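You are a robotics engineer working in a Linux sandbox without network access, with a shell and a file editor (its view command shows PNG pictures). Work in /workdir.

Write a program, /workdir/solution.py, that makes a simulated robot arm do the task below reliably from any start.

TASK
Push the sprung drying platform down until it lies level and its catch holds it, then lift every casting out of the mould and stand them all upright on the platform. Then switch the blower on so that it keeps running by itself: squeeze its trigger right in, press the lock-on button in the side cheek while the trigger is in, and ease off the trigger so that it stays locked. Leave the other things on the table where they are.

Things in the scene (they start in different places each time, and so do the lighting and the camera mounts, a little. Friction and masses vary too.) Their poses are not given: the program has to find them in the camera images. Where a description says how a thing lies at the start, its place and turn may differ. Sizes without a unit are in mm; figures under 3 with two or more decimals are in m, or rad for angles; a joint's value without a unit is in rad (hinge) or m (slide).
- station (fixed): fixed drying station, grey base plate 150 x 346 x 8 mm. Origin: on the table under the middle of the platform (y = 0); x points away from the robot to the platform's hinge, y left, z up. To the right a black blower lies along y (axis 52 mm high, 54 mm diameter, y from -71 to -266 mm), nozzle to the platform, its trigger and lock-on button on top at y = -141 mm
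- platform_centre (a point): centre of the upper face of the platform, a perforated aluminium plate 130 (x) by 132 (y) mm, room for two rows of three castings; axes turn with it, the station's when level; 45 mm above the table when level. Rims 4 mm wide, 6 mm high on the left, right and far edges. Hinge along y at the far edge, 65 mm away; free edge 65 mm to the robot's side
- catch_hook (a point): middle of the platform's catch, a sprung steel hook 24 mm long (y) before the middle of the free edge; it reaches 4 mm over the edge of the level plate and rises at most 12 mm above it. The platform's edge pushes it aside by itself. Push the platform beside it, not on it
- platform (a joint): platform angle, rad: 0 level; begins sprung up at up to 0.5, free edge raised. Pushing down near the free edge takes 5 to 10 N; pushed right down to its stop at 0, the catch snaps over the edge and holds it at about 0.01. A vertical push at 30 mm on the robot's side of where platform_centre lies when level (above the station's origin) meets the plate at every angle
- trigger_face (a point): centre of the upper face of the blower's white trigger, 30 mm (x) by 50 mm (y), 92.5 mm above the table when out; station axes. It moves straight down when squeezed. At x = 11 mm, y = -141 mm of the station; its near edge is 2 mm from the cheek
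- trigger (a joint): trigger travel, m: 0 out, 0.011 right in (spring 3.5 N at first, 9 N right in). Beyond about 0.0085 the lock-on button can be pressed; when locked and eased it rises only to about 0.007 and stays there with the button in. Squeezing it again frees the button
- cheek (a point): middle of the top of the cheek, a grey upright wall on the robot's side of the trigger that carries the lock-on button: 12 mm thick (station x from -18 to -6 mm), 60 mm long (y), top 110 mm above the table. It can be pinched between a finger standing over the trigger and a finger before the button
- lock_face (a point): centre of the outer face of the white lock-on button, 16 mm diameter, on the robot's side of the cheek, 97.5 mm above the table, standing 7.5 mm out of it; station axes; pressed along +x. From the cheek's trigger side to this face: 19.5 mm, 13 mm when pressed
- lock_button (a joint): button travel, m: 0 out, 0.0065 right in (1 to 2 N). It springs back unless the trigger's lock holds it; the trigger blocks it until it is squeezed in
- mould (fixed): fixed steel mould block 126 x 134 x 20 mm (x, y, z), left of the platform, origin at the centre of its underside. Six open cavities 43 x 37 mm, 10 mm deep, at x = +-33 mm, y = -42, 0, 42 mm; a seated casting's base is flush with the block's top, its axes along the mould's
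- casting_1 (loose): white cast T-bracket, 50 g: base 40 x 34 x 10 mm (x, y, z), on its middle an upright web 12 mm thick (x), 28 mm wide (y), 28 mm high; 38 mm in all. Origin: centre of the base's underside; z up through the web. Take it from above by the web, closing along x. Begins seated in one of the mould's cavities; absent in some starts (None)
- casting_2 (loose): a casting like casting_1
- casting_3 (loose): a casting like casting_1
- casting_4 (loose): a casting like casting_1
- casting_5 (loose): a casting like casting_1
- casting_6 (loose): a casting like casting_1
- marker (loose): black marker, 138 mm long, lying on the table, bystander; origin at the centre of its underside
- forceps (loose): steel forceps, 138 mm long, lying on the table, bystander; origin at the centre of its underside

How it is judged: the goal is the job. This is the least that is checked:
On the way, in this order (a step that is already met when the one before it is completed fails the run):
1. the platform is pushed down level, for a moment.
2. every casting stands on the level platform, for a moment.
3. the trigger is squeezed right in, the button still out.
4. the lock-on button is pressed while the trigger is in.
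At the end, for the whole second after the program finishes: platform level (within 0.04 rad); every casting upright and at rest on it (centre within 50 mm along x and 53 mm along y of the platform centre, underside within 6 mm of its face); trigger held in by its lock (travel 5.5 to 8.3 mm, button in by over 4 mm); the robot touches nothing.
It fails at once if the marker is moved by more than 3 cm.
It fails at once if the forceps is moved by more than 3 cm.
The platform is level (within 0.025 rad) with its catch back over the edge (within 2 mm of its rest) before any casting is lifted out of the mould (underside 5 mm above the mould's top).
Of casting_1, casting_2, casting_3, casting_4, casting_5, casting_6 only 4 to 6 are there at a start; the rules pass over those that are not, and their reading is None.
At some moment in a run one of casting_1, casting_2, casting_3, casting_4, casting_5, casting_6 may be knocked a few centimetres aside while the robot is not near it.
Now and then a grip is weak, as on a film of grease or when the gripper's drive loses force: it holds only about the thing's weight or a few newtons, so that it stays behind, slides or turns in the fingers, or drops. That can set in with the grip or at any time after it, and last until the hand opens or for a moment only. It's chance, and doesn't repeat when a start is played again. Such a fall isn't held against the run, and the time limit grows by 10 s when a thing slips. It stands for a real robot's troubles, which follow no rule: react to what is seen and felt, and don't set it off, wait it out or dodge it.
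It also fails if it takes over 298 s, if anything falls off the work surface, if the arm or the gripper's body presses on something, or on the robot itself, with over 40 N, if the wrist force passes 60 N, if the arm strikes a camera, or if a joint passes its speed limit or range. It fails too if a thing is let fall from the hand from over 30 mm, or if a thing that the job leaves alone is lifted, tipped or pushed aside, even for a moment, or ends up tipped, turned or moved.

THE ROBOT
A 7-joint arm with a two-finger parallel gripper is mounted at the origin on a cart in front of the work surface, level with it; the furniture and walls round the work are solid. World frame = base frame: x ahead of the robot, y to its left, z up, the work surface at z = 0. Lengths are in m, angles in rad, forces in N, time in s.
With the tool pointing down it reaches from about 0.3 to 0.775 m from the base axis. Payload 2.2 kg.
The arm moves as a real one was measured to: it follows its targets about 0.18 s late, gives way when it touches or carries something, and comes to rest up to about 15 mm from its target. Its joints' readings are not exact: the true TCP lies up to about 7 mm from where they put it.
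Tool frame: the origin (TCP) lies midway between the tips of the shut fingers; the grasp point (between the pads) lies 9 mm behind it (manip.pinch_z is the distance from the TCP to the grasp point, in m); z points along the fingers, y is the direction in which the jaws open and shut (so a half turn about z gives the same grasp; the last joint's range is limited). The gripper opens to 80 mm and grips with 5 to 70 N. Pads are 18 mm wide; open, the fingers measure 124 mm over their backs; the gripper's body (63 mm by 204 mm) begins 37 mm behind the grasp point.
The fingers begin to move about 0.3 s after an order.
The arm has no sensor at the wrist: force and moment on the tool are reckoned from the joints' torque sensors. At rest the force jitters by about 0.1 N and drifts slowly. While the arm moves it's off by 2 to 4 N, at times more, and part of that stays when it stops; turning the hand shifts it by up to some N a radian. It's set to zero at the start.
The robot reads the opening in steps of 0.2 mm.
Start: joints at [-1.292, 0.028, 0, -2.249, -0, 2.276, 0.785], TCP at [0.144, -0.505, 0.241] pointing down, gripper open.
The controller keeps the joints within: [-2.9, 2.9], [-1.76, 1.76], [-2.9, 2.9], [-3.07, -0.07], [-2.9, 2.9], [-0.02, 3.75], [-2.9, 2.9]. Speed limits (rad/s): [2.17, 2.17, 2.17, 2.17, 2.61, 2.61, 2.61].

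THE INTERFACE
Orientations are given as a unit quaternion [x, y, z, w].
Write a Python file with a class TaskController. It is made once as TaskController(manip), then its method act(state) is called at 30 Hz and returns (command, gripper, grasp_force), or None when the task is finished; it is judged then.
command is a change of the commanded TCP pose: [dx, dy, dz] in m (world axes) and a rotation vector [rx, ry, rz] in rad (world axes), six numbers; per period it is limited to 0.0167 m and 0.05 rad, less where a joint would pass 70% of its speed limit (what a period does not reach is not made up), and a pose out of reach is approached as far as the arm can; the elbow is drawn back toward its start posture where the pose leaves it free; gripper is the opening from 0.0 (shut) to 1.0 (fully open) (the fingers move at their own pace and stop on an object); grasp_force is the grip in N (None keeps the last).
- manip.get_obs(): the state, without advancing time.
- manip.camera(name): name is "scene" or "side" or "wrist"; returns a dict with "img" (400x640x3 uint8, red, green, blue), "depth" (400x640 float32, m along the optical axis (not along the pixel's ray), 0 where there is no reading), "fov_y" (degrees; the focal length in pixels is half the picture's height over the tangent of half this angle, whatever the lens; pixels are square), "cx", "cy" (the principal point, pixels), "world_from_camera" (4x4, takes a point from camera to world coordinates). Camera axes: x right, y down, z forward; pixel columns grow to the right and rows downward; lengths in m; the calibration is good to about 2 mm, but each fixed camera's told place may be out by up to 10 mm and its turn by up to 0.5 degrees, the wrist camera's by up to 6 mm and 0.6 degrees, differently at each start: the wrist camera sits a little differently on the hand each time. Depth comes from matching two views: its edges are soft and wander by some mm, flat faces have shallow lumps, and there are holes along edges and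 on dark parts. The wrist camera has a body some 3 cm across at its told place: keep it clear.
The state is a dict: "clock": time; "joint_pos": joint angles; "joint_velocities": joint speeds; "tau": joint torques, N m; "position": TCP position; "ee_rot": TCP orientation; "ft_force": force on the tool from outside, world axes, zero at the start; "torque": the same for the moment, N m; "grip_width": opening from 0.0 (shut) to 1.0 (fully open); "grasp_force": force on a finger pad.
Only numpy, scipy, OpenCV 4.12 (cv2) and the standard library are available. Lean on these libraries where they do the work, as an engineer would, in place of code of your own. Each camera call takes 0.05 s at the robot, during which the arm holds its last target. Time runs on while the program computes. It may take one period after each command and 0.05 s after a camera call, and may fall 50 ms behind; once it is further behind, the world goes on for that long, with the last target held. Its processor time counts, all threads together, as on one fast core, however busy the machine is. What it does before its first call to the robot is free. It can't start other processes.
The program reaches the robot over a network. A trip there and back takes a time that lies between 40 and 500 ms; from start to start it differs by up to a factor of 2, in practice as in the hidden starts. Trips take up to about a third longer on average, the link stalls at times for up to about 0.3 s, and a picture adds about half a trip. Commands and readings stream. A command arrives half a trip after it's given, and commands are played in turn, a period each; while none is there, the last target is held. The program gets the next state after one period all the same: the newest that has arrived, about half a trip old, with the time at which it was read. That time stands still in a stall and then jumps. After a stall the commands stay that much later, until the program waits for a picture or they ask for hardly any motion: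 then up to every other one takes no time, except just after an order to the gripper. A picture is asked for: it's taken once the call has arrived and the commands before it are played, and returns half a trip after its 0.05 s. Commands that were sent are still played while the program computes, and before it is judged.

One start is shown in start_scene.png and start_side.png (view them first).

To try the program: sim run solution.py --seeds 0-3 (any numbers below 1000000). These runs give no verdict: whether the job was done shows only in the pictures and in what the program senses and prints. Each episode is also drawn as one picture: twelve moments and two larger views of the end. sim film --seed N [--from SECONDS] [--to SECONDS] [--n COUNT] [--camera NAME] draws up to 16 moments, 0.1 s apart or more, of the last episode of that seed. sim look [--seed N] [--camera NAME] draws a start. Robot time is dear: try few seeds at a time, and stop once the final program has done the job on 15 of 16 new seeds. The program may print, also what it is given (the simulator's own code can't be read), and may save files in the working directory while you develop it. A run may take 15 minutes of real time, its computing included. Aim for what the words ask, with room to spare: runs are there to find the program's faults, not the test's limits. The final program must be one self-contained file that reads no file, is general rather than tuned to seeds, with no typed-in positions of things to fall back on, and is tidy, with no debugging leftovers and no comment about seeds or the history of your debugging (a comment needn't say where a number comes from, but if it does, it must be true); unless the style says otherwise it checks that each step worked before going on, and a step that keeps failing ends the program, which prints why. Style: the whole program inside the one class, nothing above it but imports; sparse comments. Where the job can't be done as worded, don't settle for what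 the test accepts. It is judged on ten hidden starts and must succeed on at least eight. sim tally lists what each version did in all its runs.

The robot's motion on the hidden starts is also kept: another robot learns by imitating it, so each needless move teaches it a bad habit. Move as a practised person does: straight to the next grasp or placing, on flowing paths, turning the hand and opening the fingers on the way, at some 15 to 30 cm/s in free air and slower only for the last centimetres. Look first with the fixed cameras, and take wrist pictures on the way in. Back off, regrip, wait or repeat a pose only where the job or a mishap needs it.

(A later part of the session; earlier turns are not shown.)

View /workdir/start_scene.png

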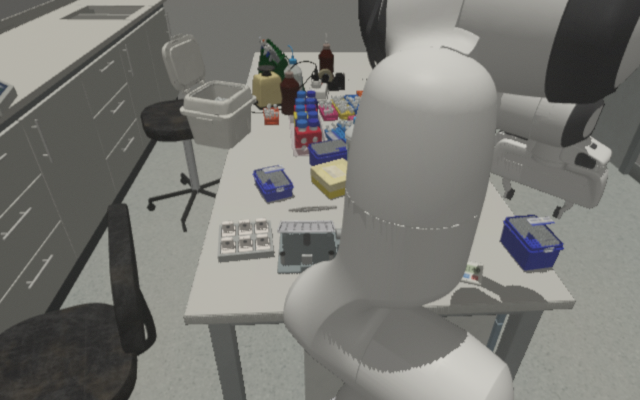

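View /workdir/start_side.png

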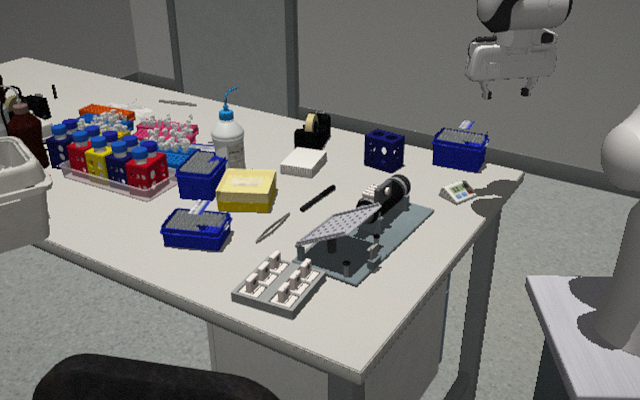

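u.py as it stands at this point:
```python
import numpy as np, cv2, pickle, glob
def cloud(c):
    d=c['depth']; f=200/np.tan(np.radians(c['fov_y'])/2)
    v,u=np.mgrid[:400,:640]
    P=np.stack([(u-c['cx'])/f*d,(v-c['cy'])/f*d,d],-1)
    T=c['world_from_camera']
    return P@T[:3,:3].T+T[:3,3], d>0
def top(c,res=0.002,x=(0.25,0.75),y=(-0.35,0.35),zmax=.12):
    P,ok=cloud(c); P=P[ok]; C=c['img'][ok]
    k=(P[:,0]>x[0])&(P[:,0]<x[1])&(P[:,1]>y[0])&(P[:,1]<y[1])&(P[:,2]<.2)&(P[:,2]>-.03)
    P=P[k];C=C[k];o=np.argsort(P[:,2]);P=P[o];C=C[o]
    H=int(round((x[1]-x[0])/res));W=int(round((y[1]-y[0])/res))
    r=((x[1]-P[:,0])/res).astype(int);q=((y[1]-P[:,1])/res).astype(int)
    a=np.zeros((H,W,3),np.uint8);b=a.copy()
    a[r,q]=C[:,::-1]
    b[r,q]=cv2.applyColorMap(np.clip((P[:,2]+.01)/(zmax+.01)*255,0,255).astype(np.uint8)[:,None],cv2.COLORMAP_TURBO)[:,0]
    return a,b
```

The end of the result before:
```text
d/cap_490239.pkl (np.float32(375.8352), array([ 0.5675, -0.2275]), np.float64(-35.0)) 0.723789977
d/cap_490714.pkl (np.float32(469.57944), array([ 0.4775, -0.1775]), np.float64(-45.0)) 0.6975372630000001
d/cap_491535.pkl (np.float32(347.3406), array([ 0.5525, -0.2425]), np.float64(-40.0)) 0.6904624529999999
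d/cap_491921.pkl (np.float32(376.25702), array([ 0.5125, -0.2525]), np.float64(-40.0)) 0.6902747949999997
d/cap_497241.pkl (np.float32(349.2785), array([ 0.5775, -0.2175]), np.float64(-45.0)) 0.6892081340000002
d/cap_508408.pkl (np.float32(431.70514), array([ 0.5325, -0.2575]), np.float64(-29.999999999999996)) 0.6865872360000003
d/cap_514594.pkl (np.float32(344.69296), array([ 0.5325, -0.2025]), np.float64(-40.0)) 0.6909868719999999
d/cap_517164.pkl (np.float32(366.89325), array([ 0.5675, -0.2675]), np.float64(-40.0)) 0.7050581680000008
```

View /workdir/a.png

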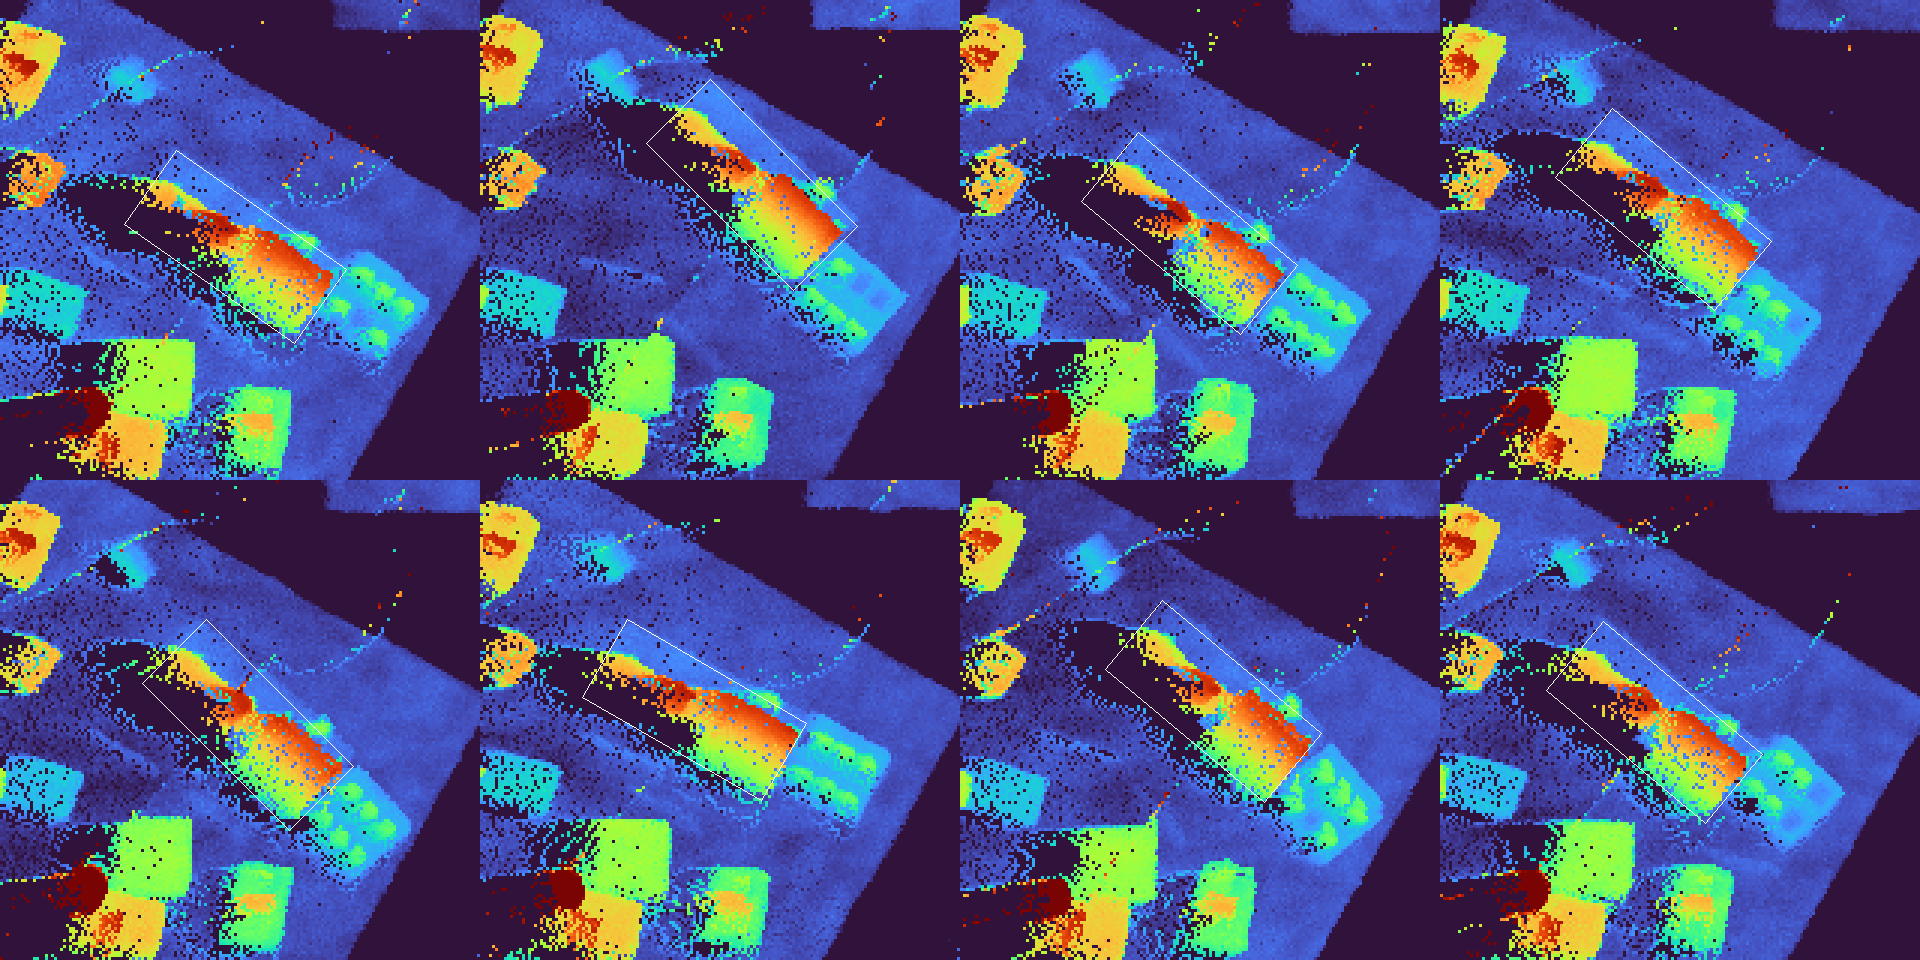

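```bash
cd /workdir; (sed -n 1,7p u.py; sed -n '3,/^if __name/p' co.py | sed '$d'; cat <<'E'
from scipy.spatial.transform import Rotation as R
class TaskController:
    def __init__(s,m):
        s.m=m;s.g=None;s.log=[];s.pics=[];s.w=1.;s.f=20
    def act(s,st):
        s.st=st
        if s.g is None:
            s.p=st['position'].copy();s.r=R.from_quat(st['ee_rot']);s.g=s.run()
        o=next(s.g,None);s.log.append(dict(st,cp=s.p.copy(),cr=s.r.as_quat(),w=s.w))
        if o is None: pickle.dump((s.log,s.pics,s.b),open('d/ex_%d.pkl'%s.id,'wb'))
        return o
    def go(s,p,r,T):
        p0,r0=s.p,s.r;n=int(T*30);rv=(r*r0.inv()).as_rotvec()
        for i in range(1,n+1):
            t=i/n;t=t**3*(10-15*t+6*t*t)
            q=p0+(p-p0)*t;rr=R.from_rotvec(rv*t)*r0
            c=np.r_[q-s.p,(rr*s.r.inv()).as_rotvec()];s.p=q;s.r=rr
            yield c,s.w,s.f
    def pic(s,n):
        c=s.m.camera('wrist');c['n']=n;c['st']=s.m.get_obs();s.pics.append(c)
    def run(s):
        a=s.m.camera('side');s.id=int(abs(a['world_from_camera'][0,3])*1e6);print(s.id)
        s.b=_,o,yaw=find(hmap([a,s.m.camera('scene')]));s.pic('start')
        Z=R.from_euler('z',yaw,degrees=True);W=lambda *p:Z.apply(p)+np.r_[o,0]
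        r=R.from_euler('xz',[180,yaw+90],degrees=True)
        def visit(n,p,T):
            yield from s.go(W(*p),r,T);s.pic(n+'_mv')
            yield from s.go(s.p,r,1);s.pic(n)
        yield from visit('over',(-.03,.04,.22),2.5)
        s.w=0
        yield from visit('pre',(-.03,.035,.11),1)
        yield from s.go(W(-.03,.035,.06),r,1)
        f0=0
        while s.st['ft_force'][2]<25 and s.p[2]>.0:
            s.p=s.p-[0,0,.001];yield np.array([0,0,-.001,0,0,0]),s.w,s.f
        yield from s.go(s.p,r,.5)
        yield from s.go(W(-.03,.035,.1),r,.7)
        s.w=.45
        yield from visit('mould',(0,.12,.14),1)
        yield from visit('mlow',(-.033,.12,.075),.7)
        yield from visit('plat',(.028,-.04,.11),1)
        yield from s.go(W(.028,-.04,.15),r,.5)
        yield from visit('trig',(-.0125,-.141,.14),1)
E
) > ex.py; time sim run ex.py --seeds 0-2; cat > v2.py <<'E'
from u import *
import sys
from scipy.spatial.transform import Rotation as R
np.set_printoptions(precision=1,suppress=True,linewidth=200)
log,pics,b=pickle.load(open(sorted(glob.glob('d/ex_*'))[0],'rb'))
for l in log[::4]:print('%.2f'%l['clock'],l['cp']*1e3,(l['position']-l['cp'])*1e3,np.degrees((R.from_quat(l['ee_rot'])*R.from_quat(l['cr']).inv()).as_rotvec()),l['ft_force'],l['w'],'%.1f'%(l['grip_width']*80))
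ims=[]
for c in pics:
    if c['n'].endswith('mv') or c['n'] in('start','pre'):continue
    P,ok=cloud(c);h=cv2.applyColorMap(np.clip((P[...,2]+.01)/.14*255,0,255).astype(np.uint8),cv2.COLORMAP_TURBO);h[~ok]=0
    ims.append(np.hstack([c['img'][...,::-1],h]))
cv2.imwrite('a.png',np.vstack(ims))
E
python3 v2.py
```

View /workdir/a.png

```text
seed 0: ran (22.41 s, 0.64 s of it while the program computed)
  peaks (forces smoothed over 0.04 s; joint_speed as a share of its limit): {'wrist_N': 23.94, 'joint_speed': 0.27}
  printed:
    490714
seed 1: ran (21.87 s, 0.62 s of it while the program computed)
  peaks (forces smoothed over 0.04 s; joint_speed as a share of its limit): {'wrist_N': 25.14, 'joint_speed': 0.32}
  printed:
    508408
seed 2: ran (21.86 s, 0.61 s of it while the program computed)
  peaks (forces smoothed over 0.04 s; joint_speed as a share of its limit): {'wrist_N': 23.9, 'joint_speed': 0.27}
  printed:
    514594
seed 0 drawn, picture: /workdir/pics/film_11_0.png
seed 1 drawn, picture: /workdir/pics/film_11_1.png
seed 2 drawn, picture: /workdir/pics/film_11_2.png
3 run
0.00 [ 144.6 -505.1  242.1] [-0. -0.  0.] [-0. -0. -0.] [0. 0. 0.] 1.0 80.0
1.37 [ 145.5 -504.1  242. ] [-0.9 -1.   0.1] [-0.  -0.  -0.3] [ 0.1 -0.5  0.1] 1.0 80.0
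1.50 [ 149.5 -499.7  241.8] [-4.9 -5.4  0.3] [-0.  -0.  -1.7] [ 0.2 -0.5  0. ] 1.0 80.0
1.62 [ 158.  -490.2  241.2] [-13.3 -14.8   0.9] [-0.  -0.  -4.7] [ 0.4 -0.7  0. ] 1.0 80.0
1.76 [ 171.9 -474.7  240.3] [-24.  -29.4   1.8] [ 0.  -0.  -9.2] [-0.5  0.9 -2.6] 1.0 80.0
1.89 [ 191.4 -453.2  239.1] [-34.8 -46.6   1.7] [  0.2   0.  -14.1] [-1.2  0.7 -1.1] 1.0 80.0
2.02 [ 215.9 -425.9  237.5] [-45.5 -62.6   0.7] [  0.6   0.3 -18.8] [-1.9  1.  -2.7] 1.0 80.0
2.16 [ 244.8 -394.   235.6] [-55.2 -76.    1. ] [  0.9   0.6 -23. ] [-2.3  0.2 -1.5] 1.0 80.0
2.29 [ 276.7 -358.5  233.5] [-63.8 -87.5   2.3] [  0.9   0.9 -26.6] [-5.3  0.  -0.7] 1.0 80.0
2.42 [ 310.3 -321.2  231.3] [-69.4 -95.    3.4] [  0.6   1.2 -29.1] [-6.  -1.3 -0. ] 1.0 80.0
2.55 [ 344.2 -283.7  229.1] [-73.6 -99.8   4.1] [  0.2   1.5 -30.9] [-5.6 -1.7 -0.7] 1.0 80.0
2.70 [ 376.6 -247.7  227. ] [-68.2 -92.4   4.2] [ -0.2   1.5 -29.6] [-8.3 -2.2 -2.4] 1.0 80.0
2.83 [ 406.4 -214.7  225.1] [-64.5 -85.6   4.3] [ -0.4   1.4 -28.6] [-8.7 -2.7 -1.8] 1.0 80.0
2.96 [ 432.1 -186.2  223.4] [-61.  -77.7   5.1] [ -0.7   1.2 -26.9] [-9.8 -4.9 -0.5] 1.0 80.0
3.09 [ 452.9 -163.2  222.1] [-56.  -63.6   6.4] [ -1.2   0.9 -23.6] [-11.4  -5.2  -0.7] 1.0 80.0
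3.23 [ 468.2 -146.2  221.1] [-50.2 -47.1   6.3] [ -1.3   0.5 -19.5] [-10.9  -7.2   2. ] 1.0 80.0
3.36 [ 478.  -135.2  220.4] [-40.6 -31.2   5.9] [ -1.1   0.2 -15. ] [-12.6  -9.3  -0.9] 1.0 80.0
3.49 [ 483.  -129.7  220.1] [-28.9 -17.1   5.1] [ -0.6   0.  -10.8] [-12.6  -7.3  -1. ] 1.0 80.0
3.63 [ 484.5 -128.1  220. ] [-17.2  -5.2   3.7] [-0.2 -0.1 -6.8] [ -9.6 -10.8  -1.9] 1.0 80.0
3.97 [ 484.6 -128.   220. ] [-5.   5.2  1.2] [ 0.  -0.1 -2.8] [-11.8  -9.6  -0.9] 1.0 80.0
4.10 [ 484.6 -128.   220. ] [-4.6  4.6  1.2] [ 0.1 -0.1 -2.6] [-11.6  -8.5  -0.6] 1.0 80.0
4.23 [ 484.6 -128.   220. ] [-4.6  4.   1.3] [ 0.1 -0.1 -2.6] [-10.5  -8.4  -0.6] 1.0 80.0
4.38 [ 484.6 -128.   220. ] [-4.6  3.9  1.3] [ 0.1 -0.1 -2.6] [-10.5  -8.6  -1.2] 1.0 80.0
4.51 [ 484.6 -128.   220. ] [-4.6  4.   1.4] [ 0.1 -0.1 -2.5] [-10.4  -8.9  -1. ] 1.0 80.0
4.62 [ 484.6 -128.   220. ] [-4.6  4.1  1.4] [ 0.1 -0.1 -2.5] [-10.7  -8.9  -0.9] 1.0 80.0
4.78 [ 484.6 -128.   220. ] [-4.6  4.2  1.4] [ 0.1 -0.1 -2.5] [-10.7  -9.   -0.9] 1.0 80.0
4.90 [ 484.6 -128.   220. ] [-4.5  4.2  1.5] [ 0.1 -0.2 -2.5] [-10.7  -8.8  -1.2] 1.0 80.0
5.25 [ 484.5 -128.1  217.9] [-4.4  4.3  3.6] [ 0.1 -0.2 -2.5] [-11.2  -9.5  -0.9] 0 80.0
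5.38 [ 484.1 -128.4  206.6] [-4.1  4.7 14.9] [ 0.1 -0.2 -2.5] [-10.9  -9.   -0.9] 0 80.0
5.53 [ 483.4 -129.1  185.1] [-3.6  5.3 35.4] [ 0.2 -0.1 -2.5] [-10.4 -10.3  -0.7] 0 80.0
5.65 [ 482.6 -130.   158.1] [-1.9  5.6 57.6] [ 0.2 -0.  -2.4] [-11.4  -9.8   0.1] 0 74.0
5.78 [ 481.8 -130.8  133.1] [ 1.5  4.9 68.8] [ 0.2 -0.1 -2.2] [-10.   -9.1   0.7] 0 61.1
5.92 [ 481.2 -131.3  116.4] [ 2.8  3.5 60.9] [ 0.3 -0.  -1.9] [ -9.8 -12.5  -0.4] 0 47.8
6.05 [ 481.  -131.5  110.3] [ 2.1  2.3 38.3] [ 0.5  0.2 -1.5] [-10.9  -9.4  -0.9] 0 34.7
6.39 [ 481.  -131.5  110. ] [ 0.8  1.4 -0.4] [ 0.8  0.5 -1.2] [-9.  -9.8 -0.5] 0 1.9
6.53 [ 481.  -131.5  110. ] [ 1.2  1.8 -0.6] [ 0.8  0.4 -1.1] [-9.6 -9.9  0.5] 0 0.5
6.65 [ 481.  -131.5  110. ] [ 1.4  2.  -0.5] [ 0.7  0.4 -1.1] [-10.   -9.5   0.4] 0 0.5
6.78 [ 481.  -131.5  110. ] [ 1.4  1.8 -0.6] [ 0.7  0.4 -1.1] [-10.6  -9.1   0.1] 0 0.5
6.92 [ 481.  -131.5  110. ] [ 1.3  1.6 -0.7] [ 0.6  0.4 -1.1] [-10.8  -8.5   0. ] 0 0.5
7.06 [ 481.  -131.5  110. ] [ 1.3  1.5 -0.7] [ 0.5  0.4 -1.1] [-11.1  -8.8  -0.3] 0 0.5
7.18 [ 481.  -131.5  110. ] [ 1.3  1.4 -0.8] [ 0.5  0.5 -1. ] [-11.   -8.3  -0. ] 0 0.5
7.31 [ 481.  -131.5  110. ] [ 1.3  1.3 -0.8] [ 0.4  0.5 -1. ] [-10.4  -8.7  -0.7] 0 0.5
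7.67 [ 481.  -131.5  109. ] [ 1.2  1.1 -0. ] [ 0.3  0.5 -1. ] [-9.3 -8.5 -1. ] 0 0.5
7.80 [ 481.  -131.5  103.9] [1.2 1.1 5.1] [ 0.2  0.5 -1. ] [-9.1 -8.3 -1. ] 0 0.5
7.92 [ 481.  -131.5   94.1] [ 1.3  0.9 14.9] [ 0.2  0.5 -1. ] [-8.8 -8.6 -1.2] 0 0.5
8.07 [ 481.  -131.5   81.9] [ 1.7  0.6 26.6] [ 0.1  0.4 -1. ] [-9.1 -8.7  0.1] 0 0.5
8.20 [ 481.  -131.5   70.5] [ 2.1  0.6 33.2] [ 0.1  0.2 -1. ] [-10.3  -9.9   2.7] 0 0.5
8.32 [ 481.  -131.5   62.9] [ 2.2  0.9 32.9] [ 0.2  0.1 -1. ] [-11.1  -9.5   3.8] 0 0.5
8.47 [ 481.  -131.5   60.1] [ 1.5  1.7 22.7] [ 0.3  0.2 -1. ] [-9.4 -9.5  2.1] 0 0.5
8.59 [ 481.  -131.5   58. ] [ 0.4  2.8 15.2] [ 0.4  0.3 -0.9] [-11.3  -8.7   1.6] 0 0.5
8.72 [ 481.  -131.5   54. ] [-0.4  3.6 13.3] [ 0.4  0.4 -0.8] [-11.3  -8.6   3. ] 0 0.5
8.87 [ 481.  -131.5   50. ] [-0.6  3.9 15.3] [ 0.4  0.4 -0.8] [-11.5  -7.7   3.4] 0 0.5
8.99 [ 481.  -131.5   46. ] [-0.7  4.  17.6] [ 0.3  0.4 -0.8] [-11.9  -8.8   4.3] 0 0.5
9.12 [ 481.  -131.5   42. ] [-1.   4.3 18.4] [ 0.3  0.4 -0.8] [-12.6  -8.8   3.7] 0 0.5
9.27 [ 481.  -131.5   38. ] [-1.3  4.7 18.2] [ 0.3  0.3 -0.7] [-13.   -7.4  11.1] 0 0.5
9.40 [ 481.  -131.5   34. ] [-1.3  4.7 21.5] [ 0.3  0.3 -0.7] [-13.2  -7.4  10.2] 0 0.5
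9.53 [ 481.  -131.5   30. ] [-1.3  4.8 25. ] [ 0.2  0.3 -0.7] [-13.2  -7.8  11. ] 0 0.5
9.66 [ 481.  -131.5   26. ] [-1.4  4.9 27.6] [ 0.2  0.3 -0.6] [-15.1  -8.8  13. ] 0 0.5
9.80 [ 481.  -131.5   22. ] [-1.6  5.  28. ] [ 0.2  0.2 -0.6] [-10.6  -9.3   6.5] 0 0.5
9.93 [ 481.  -131.5   20. ] [-1.3  5.1 26.8] [ 0.1 -0.1 -0.6] [-21.3  -6.4  22.1] 0 0.5
10.06 [ 481.  -131.5   20. ] [-1.4  5.1 26.9] [ 0.1 -0.  -0.6] [-19.2  -7.   19.9] 0 0.5
10.19 [ 481.  -131.5   20. ] [-1.4  5.1 26.9] [ 0.  -0.  -0.6] [-18.7  -6.7  20.1] 0 0.5
10.32 [ 481.  -131.5   20. ] [-1.4  5.1 26.8] [ 0.  -0.  -0.6] [-18.8  -7.   20.3] 0 0.5
10.46 [ 481.  -131.5   21.9] [-1.4  5.1 25. ] [-0.  -0.  -0.5] [-18.7  -6.8  20.2] 0 0.5
10.59 [ 481.  -131.5   36.8] [-1.4  5.1 10. ] [-0.  -0.  -0.5] [-18.6  -6.7  20.5] 0 0.5
10.72 [ 481.  -131.5   63.6] [ -1.4   5.1 -16.8] [-0.  -0.  -0.5] [-18.7  -6.9  20.7] 0 0.5
10.87 [ 481.  -131.5   88.4] [ -1.3   5.  -41.1] [-0.1 -0.  -0.5] [-17.   -7.   12.3] 0 0.5
10.98 [ 481.  -131.5   99.4] [ -0.9   4.6 -49.7] [-0.1 -0.  -0.5] [ -9.5 -10.   -2.3] 0 0.5
11.13 [ 481.3 -131.4  100.1] [  0.9   1.4 -36.4] [-0.3 -0.1 -0.7] [-11.3 -10.2  -1.7] 0.45 0.5
11.27 [ 485.7 -129.3  102.3] [ -1.2  -2.5 -18.5] [-0.6 -0.3 -0.8] [-12.3  -9.7  -1. ] 0.45 0.5
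11.38 [ 498.1 -123.4  108.4] [-12.3  -9.3 -12.3] [-0.7 -0.4 -0.8] [-10.9  -8.7   0.3] 0.45 0.5
11.53 [ 516.6 -114.5  117.5] [-30.5 -17.8 -17.6] [-0.8 -0.4 -0.7] [-10.2  -9.6  -1.9] 0.45 0.5
11.65 [ 536.5 -105.   127.3] [-48.3 -24.5 -26.2] [-0.8 -0.3 -0.3] [-11.  -10.5  -1.2] 0.45 7.3
11.79 [552.4 -97.4 135.1] [-53.1 -25.8 -26. ] [-0.8 -0.4  0.2] [-10.  -10.   -2.6] 0.45 21.1
11.93 [560.8 -93.4 139.2] [-44.4 -20.9 -17. ] [-0.9 -0.6  0.3] [-9.9 -9.7 -0.7] 0.45 33.5
12.06 [562.4 -92.6 140. ] [-27.9 -11.6  -5.1] [-1.  -0.8  0.4] [-9.9 -8.8 -1.7] 0.45 35.9
12.44 [562.4 -92.6 140. ] [-5.  -1.2  3. ] [-0.9 -0.6  0.4] [-11.   -9.1  -0.9] 0.45 35.9
12.57 [562.4 -92.6 140. ] [-4.5 -1.3  1.6] [-0.9 -0.5  0.4] [-9.6 -9.1 -0.3] 0.45 35.9
12.71 [562.4 -92.6 140. ] [-4.4 -1.3  1.3] [-0.9 -0.5  0.4] [-9.4 -9.  -0.5] 0.45 35.9
12.83 [562.4 -92.6 140. ] [-4.3 -1.3  1.4] [-0.9 -0.5  0.4] [-8.9 -9.  -0.4] 0.45 35.9
12.97 [562.4 -92.6 140. ] [-4.2 -1.3  1.5] [-0.9 -0.5  0.4] [-8.9 -9.4 -0.4] 0.45 35.9
13.10 [562.4 -92.6 140. ] [-4.2 -1.3  1.5] [-0.9 -0.5  0.3] [-8.9 -9.3 -0.4] 0.45 35.9
13.25 [562.4 -92.6 140. ] [-4.2 -1.3  1.5] [-0.8 -0.5  0.3] [-9.1 -9.6 -0.4] 0.45 35.9
13.57 [562.2 -92.5 139.5] [-4.  -1.1  2. ] [-0.8 -0.5  0.3] [-10.5  -9.4  -0.3] 0.45 35.9
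13.71 [559.  -89.3 130.6] [-0.8 -4.2 10.9] [-0.8 -0.5  0.3] [-10.  -10.1  -0.4] 0.45 35.9
13.84 [551.7 -82.  110.4] [  6.5 -11.3  30.9] [-0.8 -0.5  0.3] [-10.1 -10.2  -0.1] 0.45 35.9
13.97 [543.9 -74.2  88.6] [ 13.3 -17.5  49.2] [-0.7 -0.2  0.3] [-12.1  -9.8   2.2] 0.45 35.9
14.10 [539.6 -69.9  76.5] [ 15.8 -17.2  49.9] [-0.6  0.2  0.4] [ -9.7 -10.8   1.6] 0.45 35.9
14.24 [539.  -69.3  75. ] [11.  -9.3 28.7] [-0.4  0.4  0.4] [-10.1 -10.9   0.3] 0.45 35.9
14.58 [539.  -69.3  75. ] [ 2.6  0.3 -1.3] [-0.1  0.7  0.4] [-10.6 -10.6  -0.6] 0.45 35.9
14.72 [539.  -69.3  75. ] [ 2.8 -0.6 -1.2] [-0.2  0.6  0.3] [-10.5  -9.9  -1.5] 0.45 35.9
14.85 [539.  -69.3  75. ] [ 2.9 -1.  -1.2] [-0.2  0.6  0.3] [-10.  -10.3  -1.4] 0.45 35.9
14.98 [539.  -69.3  75. ] [ 2.9 -1.1 -1.2] [-0.2  0.6  0.2] [-10.  -10.2  -1.5] 0.45 35.9
15.12 [539.  -69.3  75. ] [ 2.9 -1.1 -1.2] [-0.2  0.6  0.3] [-10.3 -10.2  -1.1] 0.45 35.9
15.26 [539.  -69.3  75. ] [ 2.9 -1.1 -1.2] [-0.3  0.6  0.3] [-10.3 -10.5  -0.9] 0.45 35.9
15.38 [539.  -69.3  75. ] [ 2.9 -1.1 -1.2] [-0.3  0.6  0.3] [-10.4 -10.8  -1.2] 0.45 35.9
15.72 [538.4 -70.7  75.3] [ 3.4  0.1 -1.5] [-0.3  0.6  0.3] [ -9.7 -10.7  -1.3] 0.45 35.9
15.87 [532.9 -82.9  78. ] [ 8.9 12.4 -4.3] [-0.3  0.6  0.3] [ -9.9 -10.4  -1.3] 0.45 35.9
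16.00 [ 520.7 -110.2   84.2] [ 21.   38.8 -10.4] [-0.4  0.6  0.2] [-10.   -9.1  -0.9] 0.45 35.9
16.12 [ 504.  -147.4   92.5] [ 36.7  69.8 -18.6] [-0.6  0.6 -0.3] [-10.9  -7.6  -1.2] 0.45 35.9
16.26 [ 487.3 -184.7  100.8] [ 47.6  87.8 -24.8] [-0.9  0.7 -1.1] [-11.   -7.7  -0.8] 0.45 35.9
16.39 [ 475.1 -212.   107. ] [ 47.6  79.3 -24.6] [-1.1  0.6 -1.6] [-9.7 -9.5 -1.9] 0.45 35.9
16.52 [ 469.6 -224.2  109.7] [ 37.1  49.7 -18.6] [-1.3  0.2 -2. ] [-10.1 -10.9  -1.2] 0.45 35.9
16.67 [ 469.  -225.6  110. ] [ 22.   18.2 -10.8] [-1.4  0.1 -2.3] [-10.4 -10.   -1.5] 0.45 35.9
17.07 [ 469.  -225.6  110. ] [ 8.3 -4.  -3.7] [-1.2  0.1 -1.8] [ -9.3 -10.5  -0.3] 0.45 35.9
17.21 [ 469.  -225.6  110. ] [ 8.  -3.8 -4. ] [-1.2  0.2 -1.7] [ -9.5 -10.   -0.7] 0.45 35.9
17.34 [ 469.  -225.6  110. ] [ 7.9 -3.7 -4. ] [-1.2  0.2 -1.7] [ -9.5 -10.7  -0.9] 0.45 35.9
17.47 [ 469.  -225.6  110. ] [ 7.9 -3.7 -4. ] [-1.2  0.2 -1.7] [ -9.7 -11.5  -0.9] 0.45 35.9
17.60 [ 469.  -225.6  110. ] [ 7.9 -3.7 -4. ] [-1.2  0.2 -1.7] [ -9.8 -11.6  -1.4] 0.45 35.9
17.73 [ 469.  -225.6  110. ] [ 7.9 -3.7 -4. ] [-1.2  0.2 -1.7] [-10.1 -11.1  -1.4] 0.45 35.9
17.87 [ 469.  -225.6  110. ] [ 8.  -3.4 -4. ] [-1.2  0.2 -1.7] [-10.4 -10.7  -1.3] 0.45 35.9
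18.22 [ 469.  -225.6  112.3] [ 8.3 -2.8 -6.4] [-1.2  0.2 -1.6] [ -9.5 -10.5  -1. ] 0.45 35.9
18.35 [ 469.  -225.6  127.5] [  8.3  -2.8 -21.6] [-1.2  0.2 -1.6] [ -9.5 -10.8  -1.1] 0.45 35.9
18.48 [ 469.  -225.6  145.1] [  8.3  -2.8 -38.5] [-1.2  0.2 -1.6] [ -8.7 -10.4  -0.9] 0.45 35.9
18.61 [ 469.  -225.6  150. ] [  7.9  -2.6 -36.3] [-1.1  0.3 -1.7] [-10.8 -10.   -4.1] 0.45 35.9
18.75 [ 467.1 -226.4  149.8] [  9.8  -1.6 -19.1] [-1.   0.2 -1.7] [-10.8 -10.   -2.4] 0.45 35.9
18.88 [ 456.8 -230.8  148.8] [20.2  2.9 -4.3] [-1.  -0.  -1.8] [ -8.7 -11.7  -1.1] 0.45 35.9
19.01 [ 437.3 -239.2  146.8] [39.3 10.9  3.1] [-1.  -0.1 -1.8] [ -9.5 -10.6  -1.5] 0.45 35.9
19.15 [ 412.8 -249.6  144.4] [57.5 18.9  2.9] [-0.8  0.3 -1.9] [-8.1 -9.4 -1.4] 0.45 35.9
19.27 [ 390.  -259.4  142.1] [67.6 23.3  1.3] [-0.5  0.9 -1.9] [-8.9 -9.3 -1.7] 0.45 35.9
19.41 [ 374.8 -265.9  140.6] [60.2 17.9 -0.8] [-0.3  1.3 -2. ] [-7.7 -8.3 -0.8] 0.45 35.9
19.54 [ 369.2 -268.2  140. ] [41.2  7.8 -2.5] [-0.3  1.4 -2.1] [-7.9 -8.4 -0.3] 0.45 35.9
19.88 [ 369.  -268.4  140. ] [ 7.4 -3.2 -3.4] [-0.1  1.2 -2.1] [-10.5  -9.4  -1.5] 0.45 35.9
20.02 [ 369.  -268.4  140. ] [ 6.4 -2.4 -3. ] [-0.2  1.1 -2. ] [-9.5 -9.1 -0.3] 0.45 35.9
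20.15 [ 369.  -268.4  140. ] [ 6.3 -2.4 -3. ] [-0.2  1.1 -2. ] [-9.3 -8.4 -0.1] 0.45 35.9
20.28 [ 369.  -268.4  140. ] [ 6.3 -2.4 -3. ] [-0.2  1.1 -2. ] [-9.6 -8.8 -0.4] 0.45 35.9
20.43 [ 369.  -268.4  140. ] [ 6.3 -2.3 -3. ] [-0.2  1.1 -2. ] [-9.4 -9.2 -0.6] 0.45 35.9
20.55 [ 369.  -268.4  140. ] [ 6.4 -2.2 -3. ] [-0.2  1.1 -1.9] [-8.8 -9.4 -0.7] 0.45 35.9
20.68 [ 369.  -268.4  140. ] [ 6.5 -2.  -3. ] [-0.2  1.1 -1.9] [-8.6 -9.2 -0.9] 0.45 35.9
20.82 [ 369.  -268.4  140. ] [ 6.6 -2.  -3. ] [-0.1  1.  -1.9] [-8.7 -9.  -0.5] 0.45 35.9

real	0m35.560s
user	0m0.026s
sys	0m0.008s
```

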